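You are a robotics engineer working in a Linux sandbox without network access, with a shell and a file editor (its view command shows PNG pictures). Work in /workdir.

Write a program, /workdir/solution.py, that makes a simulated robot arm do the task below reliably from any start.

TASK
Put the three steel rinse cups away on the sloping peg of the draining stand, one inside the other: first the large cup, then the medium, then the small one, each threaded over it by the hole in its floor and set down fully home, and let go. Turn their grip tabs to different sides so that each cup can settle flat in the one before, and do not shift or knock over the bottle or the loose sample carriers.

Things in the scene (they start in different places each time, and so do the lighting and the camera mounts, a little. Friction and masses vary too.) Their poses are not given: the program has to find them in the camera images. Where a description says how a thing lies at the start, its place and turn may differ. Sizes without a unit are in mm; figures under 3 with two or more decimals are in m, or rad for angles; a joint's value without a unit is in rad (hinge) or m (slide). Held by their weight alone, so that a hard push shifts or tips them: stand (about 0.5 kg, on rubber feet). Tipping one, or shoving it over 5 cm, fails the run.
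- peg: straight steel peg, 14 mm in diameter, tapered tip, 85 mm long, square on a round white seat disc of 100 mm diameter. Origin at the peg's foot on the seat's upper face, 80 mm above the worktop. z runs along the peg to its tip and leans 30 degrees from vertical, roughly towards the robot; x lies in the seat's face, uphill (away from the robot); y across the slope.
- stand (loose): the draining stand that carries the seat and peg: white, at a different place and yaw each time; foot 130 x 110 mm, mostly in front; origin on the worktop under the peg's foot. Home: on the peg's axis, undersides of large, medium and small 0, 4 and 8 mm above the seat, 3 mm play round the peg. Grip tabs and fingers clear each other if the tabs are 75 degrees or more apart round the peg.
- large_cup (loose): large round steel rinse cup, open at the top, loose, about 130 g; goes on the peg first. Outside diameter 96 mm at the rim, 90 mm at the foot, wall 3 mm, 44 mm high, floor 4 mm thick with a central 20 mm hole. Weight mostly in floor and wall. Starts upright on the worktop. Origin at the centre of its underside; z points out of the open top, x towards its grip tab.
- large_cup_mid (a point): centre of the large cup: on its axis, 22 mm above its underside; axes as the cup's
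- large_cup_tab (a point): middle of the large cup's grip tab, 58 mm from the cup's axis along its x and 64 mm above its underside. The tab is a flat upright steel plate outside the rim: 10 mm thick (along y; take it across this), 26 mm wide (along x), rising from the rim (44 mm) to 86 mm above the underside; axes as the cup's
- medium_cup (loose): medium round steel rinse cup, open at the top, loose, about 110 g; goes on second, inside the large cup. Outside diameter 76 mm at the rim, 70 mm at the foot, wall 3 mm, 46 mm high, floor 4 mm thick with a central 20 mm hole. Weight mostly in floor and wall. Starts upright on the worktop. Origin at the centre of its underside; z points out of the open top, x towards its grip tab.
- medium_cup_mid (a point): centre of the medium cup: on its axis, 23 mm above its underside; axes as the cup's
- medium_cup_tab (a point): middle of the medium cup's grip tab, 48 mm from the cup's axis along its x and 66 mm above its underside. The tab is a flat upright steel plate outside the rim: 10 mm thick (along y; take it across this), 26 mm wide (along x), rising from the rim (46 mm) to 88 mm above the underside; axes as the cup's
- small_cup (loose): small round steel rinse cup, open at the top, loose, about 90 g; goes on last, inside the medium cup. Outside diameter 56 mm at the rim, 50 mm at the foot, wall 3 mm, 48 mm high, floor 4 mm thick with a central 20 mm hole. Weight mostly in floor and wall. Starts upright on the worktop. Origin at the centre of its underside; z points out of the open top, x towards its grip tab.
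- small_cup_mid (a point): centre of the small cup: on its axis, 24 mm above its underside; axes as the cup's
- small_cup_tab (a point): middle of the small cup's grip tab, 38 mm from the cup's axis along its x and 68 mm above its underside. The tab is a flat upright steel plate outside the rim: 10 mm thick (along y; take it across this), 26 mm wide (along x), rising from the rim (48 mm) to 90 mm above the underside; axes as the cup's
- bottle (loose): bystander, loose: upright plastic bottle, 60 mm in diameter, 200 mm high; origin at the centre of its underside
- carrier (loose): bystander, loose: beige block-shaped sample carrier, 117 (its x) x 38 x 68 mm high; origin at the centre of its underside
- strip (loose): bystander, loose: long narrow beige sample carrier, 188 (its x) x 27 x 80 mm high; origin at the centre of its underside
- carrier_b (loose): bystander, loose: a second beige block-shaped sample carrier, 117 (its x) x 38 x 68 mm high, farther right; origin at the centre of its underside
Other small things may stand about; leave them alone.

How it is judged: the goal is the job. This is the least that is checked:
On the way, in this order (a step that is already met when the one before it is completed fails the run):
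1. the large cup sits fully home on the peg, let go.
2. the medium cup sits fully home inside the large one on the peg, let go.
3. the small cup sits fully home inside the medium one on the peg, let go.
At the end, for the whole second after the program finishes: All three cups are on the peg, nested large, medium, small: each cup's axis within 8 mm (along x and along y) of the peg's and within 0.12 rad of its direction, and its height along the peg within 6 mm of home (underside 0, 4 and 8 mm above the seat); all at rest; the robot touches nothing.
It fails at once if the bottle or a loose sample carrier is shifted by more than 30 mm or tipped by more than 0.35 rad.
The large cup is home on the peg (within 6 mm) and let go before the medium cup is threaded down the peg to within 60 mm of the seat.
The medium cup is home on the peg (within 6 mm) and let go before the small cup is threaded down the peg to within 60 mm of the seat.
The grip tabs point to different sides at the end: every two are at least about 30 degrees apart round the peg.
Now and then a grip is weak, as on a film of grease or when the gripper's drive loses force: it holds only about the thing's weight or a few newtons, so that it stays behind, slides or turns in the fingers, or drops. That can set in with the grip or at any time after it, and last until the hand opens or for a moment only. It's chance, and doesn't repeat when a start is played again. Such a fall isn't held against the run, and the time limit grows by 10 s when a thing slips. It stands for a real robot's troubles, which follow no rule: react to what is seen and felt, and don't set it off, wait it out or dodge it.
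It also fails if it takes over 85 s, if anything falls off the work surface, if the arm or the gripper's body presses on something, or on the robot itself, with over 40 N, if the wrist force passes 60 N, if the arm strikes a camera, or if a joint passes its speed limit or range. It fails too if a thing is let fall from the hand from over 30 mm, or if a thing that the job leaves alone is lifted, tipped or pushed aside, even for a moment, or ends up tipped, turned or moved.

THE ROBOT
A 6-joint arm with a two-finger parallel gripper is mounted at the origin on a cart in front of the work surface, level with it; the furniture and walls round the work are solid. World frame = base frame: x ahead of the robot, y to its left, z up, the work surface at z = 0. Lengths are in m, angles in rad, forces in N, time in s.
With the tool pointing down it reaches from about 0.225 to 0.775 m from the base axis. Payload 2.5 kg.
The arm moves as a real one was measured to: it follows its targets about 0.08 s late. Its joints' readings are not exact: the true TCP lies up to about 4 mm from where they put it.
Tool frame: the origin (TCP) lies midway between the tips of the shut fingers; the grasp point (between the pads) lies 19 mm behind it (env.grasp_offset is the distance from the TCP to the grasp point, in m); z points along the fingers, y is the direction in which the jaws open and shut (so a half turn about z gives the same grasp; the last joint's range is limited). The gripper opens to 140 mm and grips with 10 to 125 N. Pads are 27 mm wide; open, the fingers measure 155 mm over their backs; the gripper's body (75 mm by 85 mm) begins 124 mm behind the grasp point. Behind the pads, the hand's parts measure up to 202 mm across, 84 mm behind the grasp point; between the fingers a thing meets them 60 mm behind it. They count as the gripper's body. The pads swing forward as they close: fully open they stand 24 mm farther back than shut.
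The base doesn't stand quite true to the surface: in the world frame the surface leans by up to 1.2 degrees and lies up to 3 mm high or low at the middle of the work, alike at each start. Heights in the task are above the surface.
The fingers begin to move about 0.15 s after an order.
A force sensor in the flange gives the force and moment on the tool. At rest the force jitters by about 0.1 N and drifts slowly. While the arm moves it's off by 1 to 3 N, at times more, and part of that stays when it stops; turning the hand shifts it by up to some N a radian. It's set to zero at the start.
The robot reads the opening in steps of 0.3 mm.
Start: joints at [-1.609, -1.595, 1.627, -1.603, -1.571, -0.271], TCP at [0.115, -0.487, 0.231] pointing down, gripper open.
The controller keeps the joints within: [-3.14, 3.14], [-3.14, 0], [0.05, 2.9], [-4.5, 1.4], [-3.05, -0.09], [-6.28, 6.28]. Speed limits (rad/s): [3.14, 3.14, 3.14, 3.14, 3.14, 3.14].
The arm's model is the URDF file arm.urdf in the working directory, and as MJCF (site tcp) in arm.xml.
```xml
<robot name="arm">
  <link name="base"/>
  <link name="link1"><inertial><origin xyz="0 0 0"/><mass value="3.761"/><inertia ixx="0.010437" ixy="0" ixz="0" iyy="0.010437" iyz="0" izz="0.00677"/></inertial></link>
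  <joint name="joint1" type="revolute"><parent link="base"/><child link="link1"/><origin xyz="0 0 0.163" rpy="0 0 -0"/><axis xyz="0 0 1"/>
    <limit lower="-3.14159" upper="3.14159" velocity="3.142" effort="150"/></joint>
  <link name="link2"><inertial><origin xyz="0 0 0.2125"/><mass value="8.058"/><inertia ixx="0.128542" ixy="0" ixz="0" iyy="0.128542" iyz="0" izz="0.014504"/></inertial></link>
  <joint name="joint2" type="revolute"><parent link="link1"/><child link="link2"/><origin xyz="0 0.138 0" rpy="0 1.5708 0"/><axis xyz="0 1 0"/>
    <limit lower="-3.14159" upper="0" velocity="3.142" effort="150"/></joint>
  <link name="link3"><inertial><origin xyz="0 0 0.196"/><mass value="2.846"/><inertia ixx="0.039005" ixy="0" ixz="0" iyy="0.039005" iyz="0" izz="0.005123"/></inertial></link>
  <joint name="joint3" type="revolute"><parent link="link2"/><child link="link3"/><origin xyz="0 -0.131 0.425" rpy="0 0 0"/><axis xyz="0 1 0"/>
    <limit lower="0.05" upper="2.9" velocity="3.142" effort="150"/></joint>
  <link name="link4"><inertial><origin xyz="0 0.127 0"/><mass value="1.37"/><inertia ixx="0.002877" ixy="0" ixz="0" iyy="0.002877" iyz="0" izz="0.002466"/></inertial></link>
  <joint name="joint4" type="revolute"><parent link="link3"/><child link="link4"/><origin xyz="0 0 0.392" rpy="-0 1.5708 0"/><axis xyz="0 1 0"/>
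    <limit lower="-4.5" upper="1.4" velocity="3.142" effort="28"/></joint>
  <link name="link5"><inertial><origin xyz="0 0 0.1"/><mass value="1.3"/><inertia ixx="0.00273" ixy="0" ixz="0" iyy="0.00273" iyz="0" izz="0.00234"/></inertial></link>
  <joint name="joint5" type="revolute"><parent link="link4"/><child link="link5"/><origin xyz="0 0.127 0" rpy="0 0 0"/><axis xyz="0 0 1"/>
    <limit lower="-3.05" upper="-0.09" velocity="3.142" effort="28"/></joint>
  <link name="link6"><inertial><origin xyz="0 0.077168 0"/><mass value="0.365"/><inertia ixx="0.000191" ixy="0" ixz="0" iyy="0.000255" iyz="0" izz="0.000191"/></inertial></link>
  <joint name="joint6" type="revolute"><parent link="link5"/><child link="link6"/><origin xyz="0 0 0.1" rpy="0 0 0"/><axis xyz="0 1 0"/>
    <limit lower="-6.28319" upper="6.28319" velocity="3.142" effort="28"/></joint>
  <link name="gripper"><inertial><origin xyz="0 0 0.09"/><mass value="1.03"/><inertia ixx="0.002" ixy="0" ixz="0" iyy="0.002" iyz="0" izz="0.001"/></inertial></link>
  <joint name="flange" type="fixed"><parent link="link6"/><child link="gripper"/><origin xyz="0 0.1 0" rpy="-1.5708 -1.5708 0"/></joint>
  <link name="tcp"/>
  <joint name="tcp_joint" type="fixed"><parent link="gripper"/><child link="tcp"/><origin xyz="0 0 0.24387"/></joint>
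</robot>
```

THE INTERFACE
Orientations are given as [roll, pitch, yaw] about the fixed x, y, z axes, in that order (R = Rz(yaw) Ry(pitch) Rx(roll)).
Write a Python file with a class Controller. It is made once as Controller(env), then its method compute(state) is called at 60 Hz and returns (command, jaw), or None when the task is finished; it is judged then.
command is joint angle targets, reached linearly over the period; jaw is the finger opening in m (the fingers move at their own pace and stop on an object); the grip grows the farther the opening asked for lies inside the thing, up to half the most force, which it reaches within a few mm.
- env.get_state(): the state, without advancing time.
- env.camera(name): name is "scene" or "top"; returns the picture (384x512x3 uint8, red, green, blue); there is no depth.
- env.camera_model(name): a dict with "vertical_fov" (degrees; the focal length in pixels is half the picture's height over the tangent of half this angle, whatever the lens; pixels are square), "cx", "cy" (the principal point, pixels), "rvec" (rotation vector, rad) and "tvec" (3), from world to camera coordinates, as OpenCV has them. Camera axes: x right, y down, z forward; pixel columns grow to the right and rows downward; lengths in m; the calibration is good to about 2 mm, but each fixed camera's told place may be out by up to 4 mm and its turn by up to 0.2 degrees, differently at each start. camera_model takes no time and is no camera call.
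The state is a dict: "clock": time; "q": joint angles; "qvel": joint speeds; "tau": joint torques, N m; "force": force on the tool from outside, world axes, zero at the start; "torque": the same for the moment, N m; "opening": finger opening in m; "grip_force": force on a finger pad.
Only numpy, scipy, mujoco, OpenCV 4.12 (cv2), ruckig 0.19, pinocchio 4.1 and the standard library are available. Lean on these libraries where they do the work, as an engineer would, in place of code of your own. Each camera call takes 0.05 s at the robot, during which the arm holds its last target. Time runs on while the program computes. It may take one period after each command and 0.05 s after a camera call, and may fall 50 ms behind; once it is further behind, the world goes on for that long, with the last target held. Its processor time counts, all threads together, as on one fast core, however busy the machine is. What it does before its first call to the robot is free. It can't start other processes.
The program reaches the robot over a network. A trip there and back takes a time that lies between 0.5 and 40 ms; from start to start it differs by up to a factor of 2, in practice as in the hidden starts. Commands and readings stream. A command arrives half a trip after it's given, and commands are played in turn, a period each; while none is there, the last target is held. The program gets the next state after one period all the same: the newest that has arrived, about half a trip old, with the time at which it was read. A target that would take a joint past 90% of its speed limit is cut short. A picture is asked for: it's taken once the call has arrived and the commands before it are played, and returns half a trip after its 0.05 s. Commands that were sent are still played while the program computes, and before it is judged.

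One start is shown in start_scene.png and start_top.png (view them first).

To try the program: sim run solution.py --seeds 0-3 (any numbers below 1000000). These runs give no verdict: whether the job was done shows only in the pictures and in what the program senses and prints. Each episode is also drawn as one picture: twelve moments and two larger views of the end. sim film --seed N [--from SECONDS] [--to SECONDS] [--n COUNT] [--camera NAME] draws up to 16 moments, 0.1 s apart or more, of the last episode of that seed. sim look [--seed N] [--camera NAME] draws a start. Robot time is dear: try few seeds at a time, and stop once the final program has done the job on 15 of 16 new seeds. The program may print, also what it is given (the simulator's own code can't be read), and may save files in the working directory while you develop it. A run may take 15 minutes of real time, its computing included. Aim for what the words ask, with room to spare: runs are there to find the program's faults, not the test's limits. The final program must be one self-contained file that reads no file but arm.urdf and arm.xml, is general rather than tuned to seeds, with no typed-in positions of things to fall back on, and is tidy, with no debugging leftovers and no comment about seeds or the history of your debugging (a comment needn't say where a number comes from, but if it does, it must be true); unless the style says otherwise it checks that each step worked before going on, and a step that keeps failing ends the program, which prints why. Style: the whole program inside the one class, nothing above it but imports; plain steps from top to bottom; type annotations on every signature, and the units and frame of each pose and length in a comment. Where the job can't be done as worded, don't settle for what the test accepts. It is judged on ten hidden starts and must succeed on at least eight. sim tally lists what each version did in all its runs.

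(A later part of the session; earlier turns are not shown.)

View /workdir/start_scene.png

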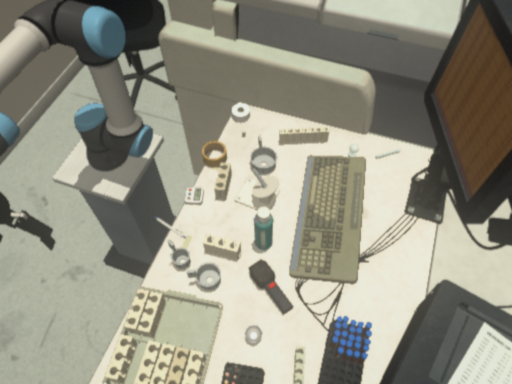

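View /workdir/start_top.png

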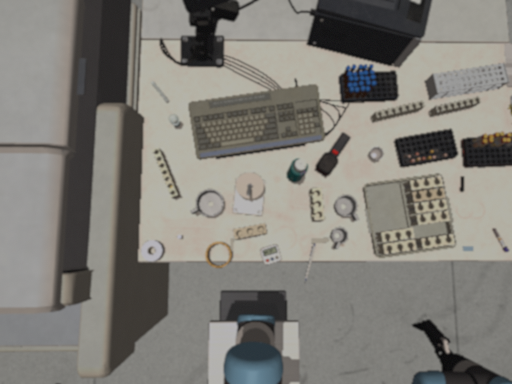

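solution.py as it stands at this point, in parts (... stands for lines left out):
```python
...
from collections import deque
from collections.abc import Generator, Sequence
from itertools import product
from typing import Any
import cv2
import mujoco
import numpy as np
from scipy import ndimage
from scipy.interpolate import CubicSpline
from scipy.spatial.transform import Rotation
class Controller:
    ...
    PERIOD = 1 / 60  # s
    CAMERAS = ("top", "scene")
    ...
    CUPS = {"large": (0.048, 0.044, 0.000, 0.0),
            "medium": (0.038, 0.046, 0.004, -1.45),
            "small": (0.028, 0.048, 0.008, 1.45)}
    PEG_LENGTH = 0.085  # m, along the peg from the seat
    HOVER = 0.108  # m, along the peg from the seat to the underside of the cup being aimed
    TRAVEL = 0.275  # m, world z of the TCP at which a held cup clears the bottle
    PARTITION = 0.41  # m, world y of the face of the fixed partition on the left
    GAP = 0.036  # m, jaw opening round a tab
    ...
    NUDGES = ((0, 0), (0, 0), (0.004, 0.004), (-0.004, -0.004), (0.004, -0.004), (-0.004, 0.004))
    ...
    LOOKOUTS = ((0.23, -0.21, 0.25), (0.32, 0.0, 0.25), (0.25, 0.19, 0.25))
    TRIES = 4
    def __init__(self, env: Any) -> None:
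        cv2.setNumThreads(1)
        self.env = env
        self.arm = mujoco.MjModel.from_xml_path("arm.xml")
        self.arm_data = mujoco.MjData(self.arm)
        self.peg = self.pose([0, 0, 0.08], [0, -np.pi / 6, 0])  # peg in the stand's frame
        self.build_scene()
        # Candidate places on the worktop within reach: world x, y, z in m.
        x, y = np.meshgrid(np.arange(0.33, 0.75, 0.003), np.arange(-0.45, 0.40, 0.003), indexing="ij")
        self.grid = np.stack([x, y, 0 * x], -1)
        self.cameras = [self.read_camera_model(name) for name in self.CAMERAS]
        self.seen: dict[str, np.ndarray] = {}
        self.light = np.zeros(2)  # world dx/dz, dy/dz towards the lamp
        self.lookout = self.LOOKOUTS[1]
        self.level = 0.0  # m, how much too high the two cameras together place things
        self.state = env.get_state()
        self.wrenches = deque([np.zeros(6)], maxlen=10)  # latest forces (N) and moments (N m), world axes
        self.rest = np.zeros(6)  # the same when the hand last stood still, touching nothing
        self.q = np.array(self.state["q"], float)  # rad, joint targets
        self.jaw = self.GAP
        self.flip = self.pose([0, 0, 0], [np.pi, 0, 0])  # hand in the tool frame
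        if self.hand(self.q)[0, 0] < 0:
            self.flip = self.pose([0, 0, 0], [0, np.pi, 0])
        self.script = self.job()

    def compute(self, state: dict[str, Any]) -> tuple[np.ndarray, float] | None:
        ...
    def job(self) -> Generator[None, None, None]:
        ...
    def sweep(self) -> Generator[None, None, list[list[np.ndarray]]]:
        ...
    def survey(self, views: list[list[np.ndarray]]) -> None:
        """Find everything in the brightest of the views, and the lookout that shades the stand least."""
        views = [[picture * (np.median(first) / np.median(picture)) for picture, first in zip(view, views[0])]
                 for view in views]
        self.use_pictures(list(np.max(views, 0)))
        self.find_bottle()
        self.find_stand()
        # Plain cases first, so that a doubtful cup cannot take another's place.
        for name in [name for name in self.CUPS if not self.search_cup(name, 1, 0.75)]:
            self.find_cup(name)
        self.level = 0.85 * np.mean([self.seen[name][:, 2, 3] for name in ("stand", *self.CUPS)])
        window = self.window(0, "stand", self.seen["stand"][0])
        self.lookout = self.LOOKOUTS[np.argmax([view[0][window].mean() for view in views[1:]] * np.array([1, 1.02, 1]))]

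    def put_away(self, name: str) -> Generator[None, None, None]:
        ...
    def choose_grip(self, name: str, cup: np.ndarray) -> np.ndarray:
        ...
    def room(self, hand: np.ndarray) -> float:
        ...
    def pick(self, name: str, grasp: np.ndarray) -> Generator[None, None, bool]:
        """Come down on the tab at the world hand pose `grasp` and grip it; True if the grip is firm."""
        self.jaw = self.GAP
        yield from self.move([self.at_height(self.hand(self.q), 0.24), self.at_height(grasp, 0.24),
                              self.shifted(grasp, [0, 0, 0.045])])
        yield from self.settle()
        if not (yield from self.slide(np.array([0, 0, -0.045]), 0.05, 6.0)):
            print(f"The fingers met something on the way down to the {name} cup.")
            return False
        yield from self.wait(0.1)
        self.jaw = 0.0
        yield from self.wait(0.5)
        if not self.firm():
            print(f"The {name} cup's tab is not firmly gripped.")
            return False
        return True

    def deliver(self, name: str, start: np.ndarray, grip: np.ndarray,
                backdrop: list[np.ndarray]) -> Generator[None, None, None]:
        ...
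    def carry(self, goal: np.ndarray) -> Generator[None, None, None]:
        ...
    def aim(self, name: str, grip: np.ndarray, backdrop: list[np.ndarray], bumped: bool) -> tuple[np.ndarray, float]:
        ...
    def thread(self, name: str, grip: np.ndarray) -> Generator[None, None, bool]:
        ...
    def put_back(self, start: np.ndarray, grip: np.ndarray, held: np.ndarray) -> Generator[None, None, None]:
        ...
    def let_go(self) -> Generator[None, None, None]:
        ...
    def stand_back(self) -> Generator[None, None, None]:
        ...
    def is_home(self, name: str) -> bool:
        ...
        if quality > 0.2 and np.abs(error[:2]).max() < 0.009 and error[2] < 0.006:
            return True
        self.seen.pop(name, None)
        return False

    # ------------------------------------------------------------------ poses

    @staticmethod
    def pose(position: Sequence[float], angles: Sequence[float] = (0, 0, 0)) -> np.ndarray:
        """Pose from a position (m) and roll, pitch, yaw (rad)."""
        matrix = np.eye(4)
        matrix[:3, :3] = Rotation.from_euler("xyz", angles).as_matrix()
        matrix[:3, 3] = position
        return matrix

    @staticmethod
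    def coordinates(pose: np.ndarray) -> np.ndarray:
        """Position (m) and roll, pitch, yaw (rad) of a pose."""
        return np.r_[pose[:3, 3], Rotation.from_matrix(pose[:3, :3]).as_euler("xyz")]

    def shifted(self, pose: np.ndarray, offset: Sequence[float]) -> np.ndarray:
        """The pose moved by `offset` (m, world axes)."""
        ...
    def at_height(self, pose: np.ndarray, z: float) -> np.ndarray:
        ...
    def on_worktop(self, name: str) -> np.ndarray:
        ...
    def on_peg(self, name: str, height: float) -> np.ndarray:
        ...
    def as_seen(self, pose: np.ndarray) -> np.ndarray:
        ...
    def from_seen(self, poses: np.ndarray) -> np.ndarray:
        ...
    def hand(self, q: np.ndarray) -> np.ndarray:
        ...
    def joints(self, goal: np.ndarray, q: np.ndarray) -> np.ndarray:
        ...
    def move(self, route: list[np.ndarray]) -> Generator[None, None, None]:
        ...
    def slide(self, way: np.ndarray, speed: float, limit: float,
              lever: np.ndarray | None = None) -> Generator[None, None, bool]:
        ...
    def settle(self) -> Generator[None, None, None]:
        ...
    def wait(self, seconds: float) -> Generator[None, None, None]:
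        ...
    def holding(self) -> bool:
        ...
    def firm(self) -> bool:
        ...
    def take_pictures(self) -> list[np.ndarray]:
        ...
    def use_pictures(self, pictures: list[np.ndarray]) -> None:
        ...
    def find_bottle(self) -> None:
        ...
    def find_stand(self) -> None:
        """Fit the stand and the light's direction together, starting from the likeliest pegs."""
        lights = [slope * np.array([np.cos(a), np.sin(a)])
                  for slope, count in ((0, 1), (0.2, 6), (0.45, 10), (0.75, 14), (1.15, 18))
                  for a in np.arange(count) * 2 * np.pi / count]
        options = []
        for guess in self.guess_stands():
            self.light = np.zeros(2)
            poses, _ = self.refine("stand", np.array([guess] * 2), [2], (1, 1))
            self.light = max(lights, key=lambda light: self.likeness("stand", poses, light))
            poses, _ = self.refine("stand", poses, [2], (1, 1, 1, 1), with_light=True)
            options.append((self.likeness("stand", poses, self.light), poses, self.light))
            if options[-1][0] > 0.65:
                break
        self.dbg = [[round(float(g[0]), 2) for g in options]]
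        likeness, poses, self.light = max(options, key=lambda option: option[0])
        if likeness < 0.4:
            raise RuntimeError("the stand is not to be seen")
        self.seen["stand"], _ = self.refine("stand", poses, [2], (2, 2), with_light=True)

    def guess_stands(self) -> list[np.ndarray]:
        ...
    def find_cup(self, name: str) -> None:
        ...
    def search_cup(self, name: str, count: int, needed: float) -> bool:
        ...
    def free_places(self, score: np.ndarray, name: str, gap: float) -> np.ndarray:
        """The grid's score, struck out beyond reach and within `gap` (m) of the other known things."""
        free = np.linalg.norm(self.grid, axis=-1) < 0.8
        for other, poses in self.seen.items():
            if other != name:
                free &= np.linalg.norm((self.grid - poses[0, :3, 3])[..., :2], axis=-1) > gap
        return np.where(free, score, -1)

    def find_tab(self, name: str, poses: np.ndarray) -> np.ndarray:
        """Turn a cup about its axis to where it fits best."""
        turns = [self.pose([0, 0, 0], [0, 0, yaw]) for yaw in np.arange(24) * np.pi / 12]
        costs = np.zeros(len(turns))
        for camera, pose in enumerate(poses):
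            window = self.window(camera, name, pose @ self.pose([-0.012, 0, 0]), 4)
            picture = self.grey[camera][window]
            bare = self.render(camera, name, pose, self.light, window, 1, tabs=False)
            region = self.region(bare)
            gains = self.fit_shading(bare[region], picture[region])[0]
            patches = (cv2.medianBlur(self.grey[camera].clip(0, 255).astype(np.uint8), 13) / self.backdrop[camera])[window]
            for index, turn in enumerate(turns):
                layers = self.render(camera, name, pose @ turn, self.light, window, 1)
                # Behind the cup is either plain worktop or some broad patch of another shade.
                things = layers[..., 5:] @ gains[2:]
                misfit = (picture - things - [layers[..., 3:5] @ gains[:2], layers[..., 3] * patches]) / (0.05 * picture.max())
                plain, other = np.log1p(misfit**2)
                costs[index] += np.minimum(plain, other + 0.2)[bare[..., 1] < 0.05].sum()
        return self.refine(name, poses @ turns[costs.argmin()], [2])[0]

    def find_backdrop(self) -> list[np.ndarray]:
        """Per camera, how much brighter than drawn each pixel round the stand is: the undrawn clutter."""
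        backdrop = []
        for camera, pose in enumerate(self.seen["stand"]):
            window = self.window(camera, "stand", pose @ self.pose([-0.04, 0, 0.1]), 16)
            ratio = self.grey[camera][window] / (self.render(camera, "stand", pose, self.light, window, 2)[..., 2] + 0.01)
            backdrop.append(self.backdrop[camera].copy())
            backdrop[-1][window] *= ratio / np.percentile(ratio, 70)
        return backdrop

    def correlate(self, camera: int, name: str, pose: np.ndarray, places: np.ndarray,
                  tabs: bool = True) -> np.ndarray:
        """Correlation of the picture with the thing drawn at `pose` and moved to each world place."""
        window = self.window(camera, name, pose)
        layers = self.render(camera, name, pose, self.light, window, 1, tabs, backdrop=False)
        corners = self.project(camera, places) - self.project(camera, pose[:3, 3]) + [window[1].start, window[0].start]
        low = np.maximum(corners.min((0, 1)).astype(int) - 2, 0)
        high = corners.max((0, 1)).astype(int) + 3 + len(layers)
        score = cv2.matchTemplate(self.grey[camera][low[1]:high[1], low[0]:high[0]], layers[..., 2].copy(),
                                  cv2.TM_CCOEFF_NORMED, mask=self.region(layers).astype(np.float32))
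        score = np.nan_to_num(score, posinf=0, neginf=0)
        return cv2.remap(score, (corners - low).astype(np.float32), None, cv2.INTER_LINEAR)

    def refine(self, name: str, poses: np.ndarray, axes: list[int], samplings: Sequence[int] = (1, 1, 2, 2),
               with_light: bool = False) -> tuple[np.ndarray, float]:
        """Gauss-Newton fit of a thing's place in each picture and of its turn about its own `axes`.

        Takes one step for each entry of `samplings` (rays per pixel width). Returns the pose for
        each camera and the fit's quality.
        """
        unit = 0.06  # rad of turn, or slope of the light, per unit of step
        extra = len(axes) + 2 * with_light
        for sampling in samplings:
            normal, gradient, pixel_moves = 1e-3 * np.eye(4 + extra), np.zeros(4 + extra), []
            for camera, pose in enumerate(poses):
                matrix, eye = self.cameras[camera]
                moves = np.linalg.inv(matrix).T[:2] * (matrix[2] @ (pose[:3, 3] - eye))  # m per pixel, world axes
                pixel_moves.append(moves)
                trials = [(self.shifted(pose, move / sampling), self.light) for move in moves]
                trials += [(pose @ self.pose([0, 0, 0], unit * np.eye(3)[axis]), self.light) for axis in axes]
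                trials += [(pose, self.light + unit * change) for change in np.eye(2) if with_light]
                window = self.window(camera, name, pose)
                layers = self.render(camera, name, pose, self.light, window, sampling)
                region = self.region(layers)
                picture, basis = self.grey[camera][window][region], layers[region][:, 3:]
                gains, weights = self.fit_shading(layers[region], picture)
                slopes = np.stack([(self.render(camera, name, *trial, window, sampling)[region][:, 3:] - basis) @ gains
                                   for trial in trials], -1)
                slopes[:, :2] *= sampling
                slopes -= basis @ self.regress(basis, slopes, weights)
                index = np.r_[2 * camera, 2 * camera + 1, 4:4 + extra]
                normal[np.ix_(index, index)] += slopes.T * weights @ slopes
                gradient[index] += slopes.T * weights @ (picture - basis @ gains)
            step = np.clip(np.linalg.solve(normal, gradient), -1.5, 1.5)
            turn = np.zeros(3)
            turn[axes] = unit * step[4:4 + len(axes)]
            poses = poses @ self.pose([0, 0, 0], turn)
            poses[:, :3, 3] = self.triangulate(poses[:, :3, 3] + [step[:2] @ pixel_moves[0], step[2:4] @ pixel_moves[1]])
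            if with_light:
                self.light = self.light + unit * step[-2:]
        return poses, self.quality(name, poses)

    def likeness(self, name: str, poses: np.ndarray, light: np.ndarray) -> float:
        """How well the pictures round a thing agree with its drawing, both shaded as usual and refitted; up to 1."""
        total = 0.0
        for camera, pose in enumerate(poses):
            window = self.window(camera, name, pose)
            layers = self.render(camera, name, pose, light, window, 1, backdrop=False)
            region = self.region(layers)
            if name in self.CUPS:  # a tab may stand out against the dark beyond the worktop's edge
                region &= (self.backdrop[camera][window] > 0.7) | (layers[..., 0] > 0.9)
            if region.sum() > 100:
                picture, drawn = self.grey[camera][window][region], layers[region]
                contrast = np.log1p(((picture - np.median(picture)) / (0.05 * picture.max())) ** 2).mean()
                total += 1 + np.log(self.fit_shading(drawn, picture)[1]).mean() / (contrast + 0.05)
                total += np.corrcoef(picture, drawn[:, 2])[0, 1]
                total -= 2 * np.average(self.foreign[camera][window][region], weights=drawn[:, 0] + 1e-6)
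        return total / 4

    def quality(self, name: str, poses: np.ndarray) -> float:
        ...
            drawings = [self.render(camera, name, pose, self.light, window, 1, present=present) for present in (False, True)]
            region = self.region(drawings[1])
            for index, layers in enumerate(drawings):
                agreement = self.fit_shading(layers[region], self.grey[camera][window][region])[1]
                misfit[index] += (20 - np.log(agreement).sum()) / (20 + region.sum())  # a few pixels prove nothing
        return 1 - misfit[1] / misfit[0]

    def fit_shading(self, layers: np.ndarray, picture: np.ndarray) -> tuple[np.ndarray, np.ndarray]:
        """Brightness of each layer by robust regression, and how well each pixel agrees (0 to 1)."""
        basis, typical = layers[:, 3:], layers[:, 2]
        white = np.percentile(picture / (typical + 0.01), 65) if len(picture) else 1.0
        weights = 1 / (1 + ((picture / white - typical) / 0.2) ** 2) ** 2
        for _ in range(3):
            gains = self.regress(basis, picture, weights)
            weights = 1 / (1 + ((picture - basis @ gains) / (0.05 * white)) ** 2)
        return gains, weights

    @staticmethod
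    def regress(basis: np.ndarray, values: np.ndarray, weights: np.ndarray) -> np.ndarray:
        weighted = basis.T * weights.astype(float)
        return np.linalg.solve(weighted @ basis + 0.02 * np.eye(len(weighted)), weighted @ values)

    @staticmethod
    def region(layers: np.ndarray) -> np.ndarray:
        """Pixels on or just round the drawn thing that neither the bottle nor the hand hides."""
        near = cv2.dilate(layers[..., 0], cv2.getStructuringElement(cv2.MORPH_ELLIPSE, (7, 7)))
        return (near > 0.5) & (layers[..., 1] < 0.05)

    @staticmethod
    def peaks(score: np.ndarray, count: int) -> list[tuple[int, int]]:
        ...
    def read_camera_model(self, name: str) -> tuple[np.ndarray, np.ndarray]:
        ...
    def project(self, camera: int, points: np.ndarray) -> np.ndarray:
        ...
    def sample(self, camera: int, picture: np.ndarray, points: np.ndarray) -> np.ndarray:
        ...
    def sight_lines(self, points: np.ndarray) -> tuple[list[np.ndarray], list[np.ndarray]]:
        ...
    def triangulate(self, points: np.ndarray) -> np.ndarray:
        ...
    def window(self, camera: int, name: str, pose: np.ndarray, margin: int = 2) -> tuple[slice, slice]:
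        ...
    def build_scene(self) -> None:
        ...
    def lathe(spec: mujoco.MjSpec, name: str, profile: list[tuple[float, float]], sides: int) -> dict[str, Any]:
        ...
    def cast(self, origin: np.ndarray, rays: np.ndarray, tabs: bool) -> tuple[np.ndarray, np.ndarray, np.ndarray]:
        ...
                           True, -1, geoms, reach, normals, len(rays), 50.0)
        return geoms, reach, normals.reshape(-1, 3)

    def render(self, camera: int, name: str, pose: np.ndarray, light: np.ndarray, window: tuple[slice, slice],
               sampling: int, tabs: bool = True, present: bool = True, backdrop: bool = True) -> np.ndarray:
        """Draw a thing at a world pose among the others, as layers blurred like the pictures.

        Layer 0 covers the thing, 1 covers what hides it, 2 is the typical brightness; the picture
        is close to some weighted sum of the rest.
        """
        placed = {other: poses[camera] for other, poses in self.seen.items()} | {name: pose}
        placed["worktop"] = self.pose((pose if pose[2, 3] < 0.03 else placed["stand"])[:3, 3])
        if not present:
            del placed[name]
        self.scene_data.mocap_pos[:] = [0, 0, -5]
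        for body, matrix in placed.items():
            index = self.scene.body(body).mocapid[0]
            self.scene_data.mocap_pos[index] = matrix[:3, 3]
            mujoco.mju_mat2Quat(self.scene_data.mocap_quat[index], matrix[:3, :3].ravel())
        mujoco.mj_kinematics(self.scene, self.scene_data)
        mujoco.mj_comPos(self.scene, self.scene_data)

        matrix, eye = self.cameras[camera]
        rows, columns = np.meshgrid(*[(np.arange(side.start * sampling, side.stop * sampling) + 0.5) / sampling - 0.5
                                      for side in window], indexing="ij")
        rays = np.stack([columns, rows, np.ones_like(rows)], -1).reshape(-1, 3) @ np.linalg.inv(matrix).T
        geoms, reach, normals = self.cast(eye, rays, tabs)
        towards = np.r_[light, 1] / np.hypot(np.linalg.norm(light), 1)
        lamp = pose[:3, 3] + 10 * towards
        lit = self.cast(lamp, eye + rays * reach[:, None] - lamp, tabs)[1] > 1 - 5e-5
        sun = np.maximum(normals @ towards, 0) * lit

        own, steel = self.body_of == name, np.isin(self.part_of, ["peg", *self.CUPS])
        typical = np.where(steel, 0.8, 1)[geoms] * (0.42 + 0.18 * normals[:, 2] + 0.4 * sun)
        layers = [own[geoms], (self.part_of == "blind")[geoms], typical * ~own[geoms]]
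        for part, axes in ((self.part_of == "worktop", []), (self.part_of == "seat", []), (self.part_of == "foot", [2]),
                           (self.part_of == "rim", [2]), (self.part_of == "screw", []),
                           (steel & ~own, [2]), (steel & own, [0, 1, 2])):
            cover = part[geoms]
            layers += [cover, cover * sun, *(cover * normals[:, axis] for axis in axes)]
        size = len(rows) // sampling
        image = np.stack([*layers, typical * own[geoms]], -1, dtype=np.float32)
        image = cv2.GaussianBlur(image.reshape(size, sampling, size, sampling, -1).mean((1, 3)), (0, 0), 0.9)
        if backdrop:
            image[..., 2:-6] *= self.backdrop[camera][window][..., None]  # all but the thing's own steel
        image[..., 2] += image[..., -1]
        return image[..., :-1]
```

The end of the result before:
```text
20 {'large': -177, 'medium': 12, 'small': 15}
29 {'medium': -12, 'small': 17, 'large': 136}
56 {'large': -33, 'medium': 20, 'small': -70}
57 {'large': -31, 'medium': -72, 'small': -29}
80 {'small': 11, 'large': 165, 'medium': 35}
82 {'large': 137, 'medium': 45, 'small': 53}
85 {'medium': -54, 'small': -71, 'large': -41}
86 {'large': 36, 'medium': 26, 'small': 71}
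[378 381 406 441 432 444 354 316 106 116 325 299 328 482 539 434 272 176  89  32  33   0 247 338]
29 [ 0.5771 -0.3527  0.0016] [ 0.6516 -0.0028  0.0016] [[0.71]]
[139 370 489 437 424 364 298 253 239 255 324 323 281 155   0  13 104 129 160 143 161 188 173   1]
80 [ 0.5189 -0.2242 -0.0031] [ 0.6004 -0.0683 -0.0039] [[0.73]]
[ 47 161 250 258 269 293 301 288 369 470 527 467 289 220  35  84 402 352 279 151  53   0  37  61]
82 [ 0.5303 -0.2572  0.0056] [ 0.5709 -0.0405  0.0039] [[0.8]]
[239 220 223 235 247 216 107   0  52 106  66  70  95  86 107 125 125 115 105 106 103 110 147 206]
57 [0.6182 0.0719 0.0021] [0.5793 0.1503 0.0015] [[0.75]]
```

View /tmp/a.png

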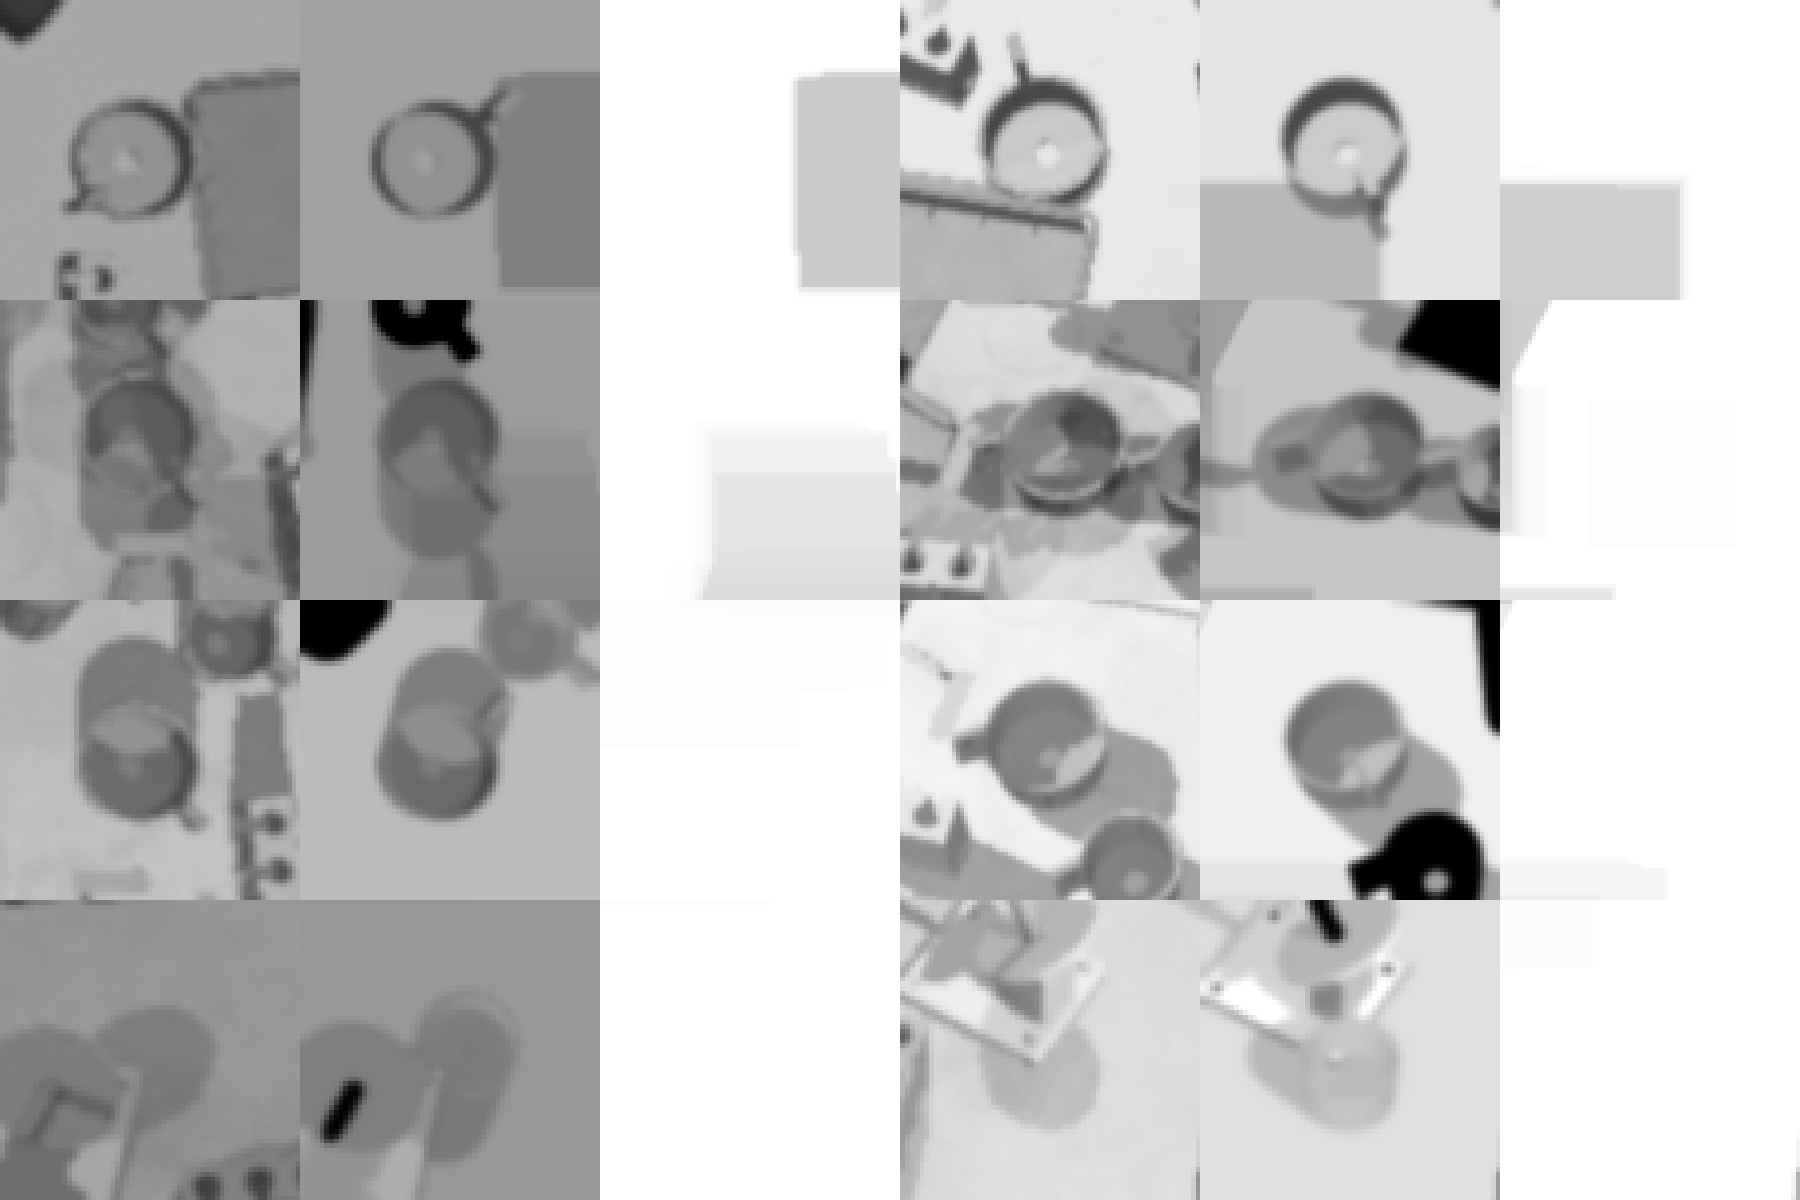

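```bash
cd /workdir; python - <<'E'
s=open('solution.py').read()
def between(a,b,new):
    global s
    i=s.index(a);j=s.index(b,i) if b else len(s);s=s[:i]+new+s[j:]
def rep(a,b):
    global s
    assert a in s,a
    s=s.replace(a,b)
between("        own, steel = self.body_of == name",None,'''        own, steel = self.body_of == name, np.isin(self.part_of, ["peg", *self.CUPS])
        layers = [own[geoms], (self.part_of == "blind")[geoms]]
        for part, axes in ((self.part_of == "worktop", []), (self.part_of == "seat", []), (self.part_of == "foot", [2]),
                           (self.part_of == "rim", [2]), (self.part_of == "screw", []),
                           (steel & ~own, [2]), (steel & own, [0, 1, 2])):
            cover = part[geoms]
            layers += [cover, cover * sun, *(cover * normals[:, axis] for axis in axes)]
        size = len(rows) // sampling
        image = np.stack(layers, -1, dtype=np.float32).reshape(size, sampling, size, sampling, -1).mean((1, 3))
        image = cv2.GaussianBlur(image, (0, 0), 0.9)
        if backdrop:
            image[..., 2:-5] *= self.backdrop[camera][window][..., None]  # all but the thing's own steel
        return image
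''')
rep('''Layer 0 covers the thing, 1 covers what hides it, 2 is the typical brightness; the picture
        is close to some weighted sum of the rest.''','''Layer 0 covers the thing and layer 1 the bottle and the hand; the picture is close to a
        weighted sum of the rest (see SHADING).''')
rep('''    TRIES = 4
''','''    # Usual brightness of the drawn layers, as a share of the lit worktop's. For each part: its
    # ambient light, its direct light, then what some components of its normal add.
    SHADING = np.float32([0.6, 0.4,  # worktop
                          0.58, 0.4,  # seat
                          0.42, 0.4, 0.18,  # foot
                          0.42, 0.4, 0.18,  # foot's rim
                          0.5, 0.3,  # screws
                          0.34, 0.32, 0.15,  # other steel things
                          0.34, 0.32, 0, 0, 0.15])  # the thing's own steel
    TRIES = 4
''')
between("    def fit_shading(","    @staticmethod\n    def region",'''    def fit_shading(self, layers: np.ndarray, picture: np.ndarray) -> tuple[np.ndarray, np.ndarray]:
        """Brightness of each layer by robust regression, and how well each pixel agrees (0 to 1)."""
        basis = layers[:, 2:]
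        usual = basis @ self.SHADING
        white = np.percentile(picture / (usual + 0.01), 65) if len(picture) else 1.0
        weights = 1 / (1 + ((picture / white - usual) / 0.2) ** 2) ** 2
        for _ in range(3):
            gains = white * self.SHADING + self.regress(basis, picture - white * usual, weights)
            weights = 1 / (1 + ((picture - basis @ gains) / (0.05 * white)) ** 2)
        return gains, weights

    @staticmethod
    def regress(basis: np.ndarray, values: np.ndarray, weights: np.ndarray) -> np.ndarray:
        """Weighted ridge regression."""
        weighted = basis.T * weights.astype(float)
        return np.linalg.solve(weighted @ basis + 0.3 * np.eye(len(weighted)), weighted @ values)

''')
rep("layers[region][:, 3:]","layers[region][:, 2:]");rep("[region][:, 3:] - basis","[region][:, 2:] - basis")
rep("layers[..., 2].copy()","layers[..., 2:] @ self.SHADING")
rep("window, 2)[..., 2] + 0.01)","window, 2)[..., 2:] @ self.SHADING + 0.01)")
rep("things = layers[..., 5:] @ gains[2:]","things = layers[..., 4:] @ gains[2:]")
rep("[layers[..., 3:5] @ gains[:2], layers[..., 3] * patches]","[layers[..., 2:4] @ gains[:2], layers[..., 2] * patches]")
rep("patches = (cv2.medianBlur(self.grey[camera].clip(0, 255).astype(np.uint8), 13) / self.backdrop[camera])[window]","patches = cv2.medianBlur(self.grey[camera].clip(0, 255).astype(np.uint8), 13)[window]")
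rep("1, tabs=False)\n            region = self.region(bare)","1, tabs=False, backdrop=False)\n            region = self.region(bare)")
rep("pose @ turn, self.light, window, 1)","pose @ turn, self.light, window, 1, backdrop=False)")
rep("                total += np.corrcoef(picture, drawn[:, 2])[0, 1]\n","""                usual = drawn[:, 2:] @ self.SHADING
                spread = np.cov(picture / picture.mean(), usual / usual.mean())
                total += 2 * spread[0, 1] / spread.trace()  # a correlation that also asks for equal contrast
""")
between("    def find_tab(","        for camera, pose in enumerate(poses):",'''    def find_tab(self, name: str, poses: np.ndarray) -> np.ndarray:
        """Turn a cup about its axis to where it fits best; a close call goes to the robot's side."""
        yaws = np.arange(24) * np.pi / 12
        turns = [self.pose([0, 0, 0], [0, 0, yaw]) for yaw in yaws]
        poses = np.array([self.pose(pose[:3, 3]) for pose in poses])
        costs = 80 * np.cos(yaws)
        tabs = poses[0, :2, 3] + (self.CUPS[name][0] + 0.01) * np.c_[np.cos(yaws), np.sin(yaws)]
        for miss in self.misses:
            costs[np.linalg.norm(tabs - miss, axis=1) < 0.025] += 1000
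''')
rep("        self.level = 0.0","        self.misses: list[np.ndarray] = []  # world x, y (m) where the jaws shut on nothing\n        self.level = 0.0")
rep('''            print(f"The {name} cup's tab is not firmly gripped.")
''','''            print(f"The {name} cup's tab is not firmly gripped.")
            if not self.holding():
                self.misses.append(grasp[:2, 3])
''')
rep('''            self.light = max(lights, key=lambda light: self.likeness("stand", poses, light))
''','''            self.light = max(lights, key=lambda light: self.likeness("stand", poses, light))
            poses = max((poses @ self.pose([0, 0, 0], [0, 0, yaw]) for yaw in np.radians(np.arange(-24, 25, 4))),
                        key=lambda turned: self.likeness("stand", turned, self.light))
''')
rep('''        self.level = 0.85''','''        # With everything drawn, a neighbour or a shadow no longer passes for a tab.
        if min(self.likeness(name, self.seen[name], self.light) for name in ("stand", *self.CUPS)) < 0.78:
            for name in self.CUPS:
                self.refine(name, self.seen[name], [], (1, 1), with_light=True)
                self.seen[name] = self.find_tab(name, self.seen[name])
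        self.level = 0.85''')
open('solution.py','w').write(s)
s=open('dev/t14.py').read()
s=s.replace("q.append(","y.append(round(np.degrees(np.arctan2(-T[1,0],-T[0,0]))));q.append(").replace("q=[];","q=[];y=[];").replace("c.dbg","(y,c.dbg)").replace("or r[3]>7","or r[3]>7 or max(map(abs,r[7][0][1:]))>73 or r[0] in (20,26,29,57,80,82)").replace("<.75","<.68")
open('dev/t14.py','w').write(s)
E
mkdir -p dev/prev; cp dev/fit_* dev/prev; OMP_NUM_THREADS=1 python dev/t14.py; cat > dev/cmp.py <<'E'
import pickle,glob,numpy as np
for i,f in enumerate(sorted(glob.glob('dev/fit_*.pkl'))):
    a,b=[pickle.load(open(x,'rb'))[0] for x in (f,f.replace('dev/','dev/prev/'))]
    for n in a:
        if n in b:
            D=np.linalg.inv(a[n][0])@b[n][0];e=np.linalg.norm(D[:3,3])*1000;y=np.degrees(np.arctan2(D[1,0],D[0,0]))
            if e>2.5 or abs(y)>(2 if n=='stand' else 5): print(i,n,e.round(1),y.round(1))
E
python dev/cmp.py
```

View /tmp/a.png

```text
time 6.944099197536586 19.278159606000017 n 82 errors 0
20 4.5 [0.88 0.83 0.89 0.88] 4.9 [ 0.1  -0.14]  ([166, -19, 12, 15], [[0.88], [0.81], [0.86], [0.85]])
26 8.9 [0.69 0.9  0.89 0.92] 2.8 [0.36 1.08]  ([180, 22, -12, 29], [[0.7], [0.86], [0.82], [0.9]])
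29 13.0 [0.81 0.72 0.85 0.84] 1.4 [0.02 0.09]  ([-175, 107, -12, 17], [[0.82], [0.69], [0.85], [0.81], [0.69, -0.02, 0.03, 0.01, 0.13]])
57 13.2 [0.69 0.82 0.58 0.78] 4.8 [ 0.99 -0.36]  ([167, -31, -19, -29], [[0.74], [0.8], [0.46], [0.73], [0.46, 0.56, 0.63, 0.38, 0.48], [0.73]])
62 12.4 [0.9  0.91 0.93 0.56] 6.4 [ 0.53 -0.33]  ([173, 11, -24, -33], [[0.88], [0.88], [0.91], [0.59], [0.59, 0.31, 0.41, 0.4, 0.15]])
80 19.3 [0.77 0.78 0.71 0.88] 1.1 [1.19 0.17]  ([174, 37, 36, 7], [[0.16, 0.8], [0.63], [0.66], [0.84], [0.63, 0.36, 0.39, 0.29, -1.33], [0.68, 0.4, 0.23, 0.45, 0.24]])
81 13.0 [0.84 0.89 0.9  0.61] 6.8 [-0.37 -0.92]  ([-178, 61, -41, 37], [[0.84], [0.89], [0.89], [0.59], [0.59, 0.38, 0.46, 0.4, 0.25]])
82 8.4 [0.71 0.91 0.84 0.94] 1.8 [-1.31  0.27]  ([-172, 38, 46, 50], [[0.71], [0.86], [0.77], [0.9]])
84 12.9 [0.51 0.84 0.89 0.93] 4.6 [-1.14 -0.16]  ([167, 51, 49, 36], [[0.55, 0.4, 0.42, 0.33], [0.82], [0.86], [0.9]])
85 14.9 [0.86 0.67 0.91 0.79] 2.8 [-0.81  0.34]  ([178, -41, -54, -72], [[0.85], [0.65], [0.88], [0.76], [0.65, 0.38, 0.33, 0.44, 0.29]])
86 14.7 [0.5  0.89 0.86 0.86] 5.3 [-1.34  0.06]  ([-173, 36, 26, 71], [[0.5, 0.29, 0.45, 0.28], [0.9], [0.85], [0.83]])
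17 stand 0.5 2.3
20 large 0.2 -157.9
29 large 0.2 28.2
31 stand 1.0 3.2
39 large 0.6 -7.2
42 stand 2.1 6.0
55 medium 0.2 6.5
56 small 0.6 -34.2
57 medium 5.0 -52.4
69 stand 0.7 3.7
80 large 1.2 127.6
82 large 1.5 98.8
83 stand 0.4 2.3
84 large 1.1 6.4
86 stand 0.8 2.8
```

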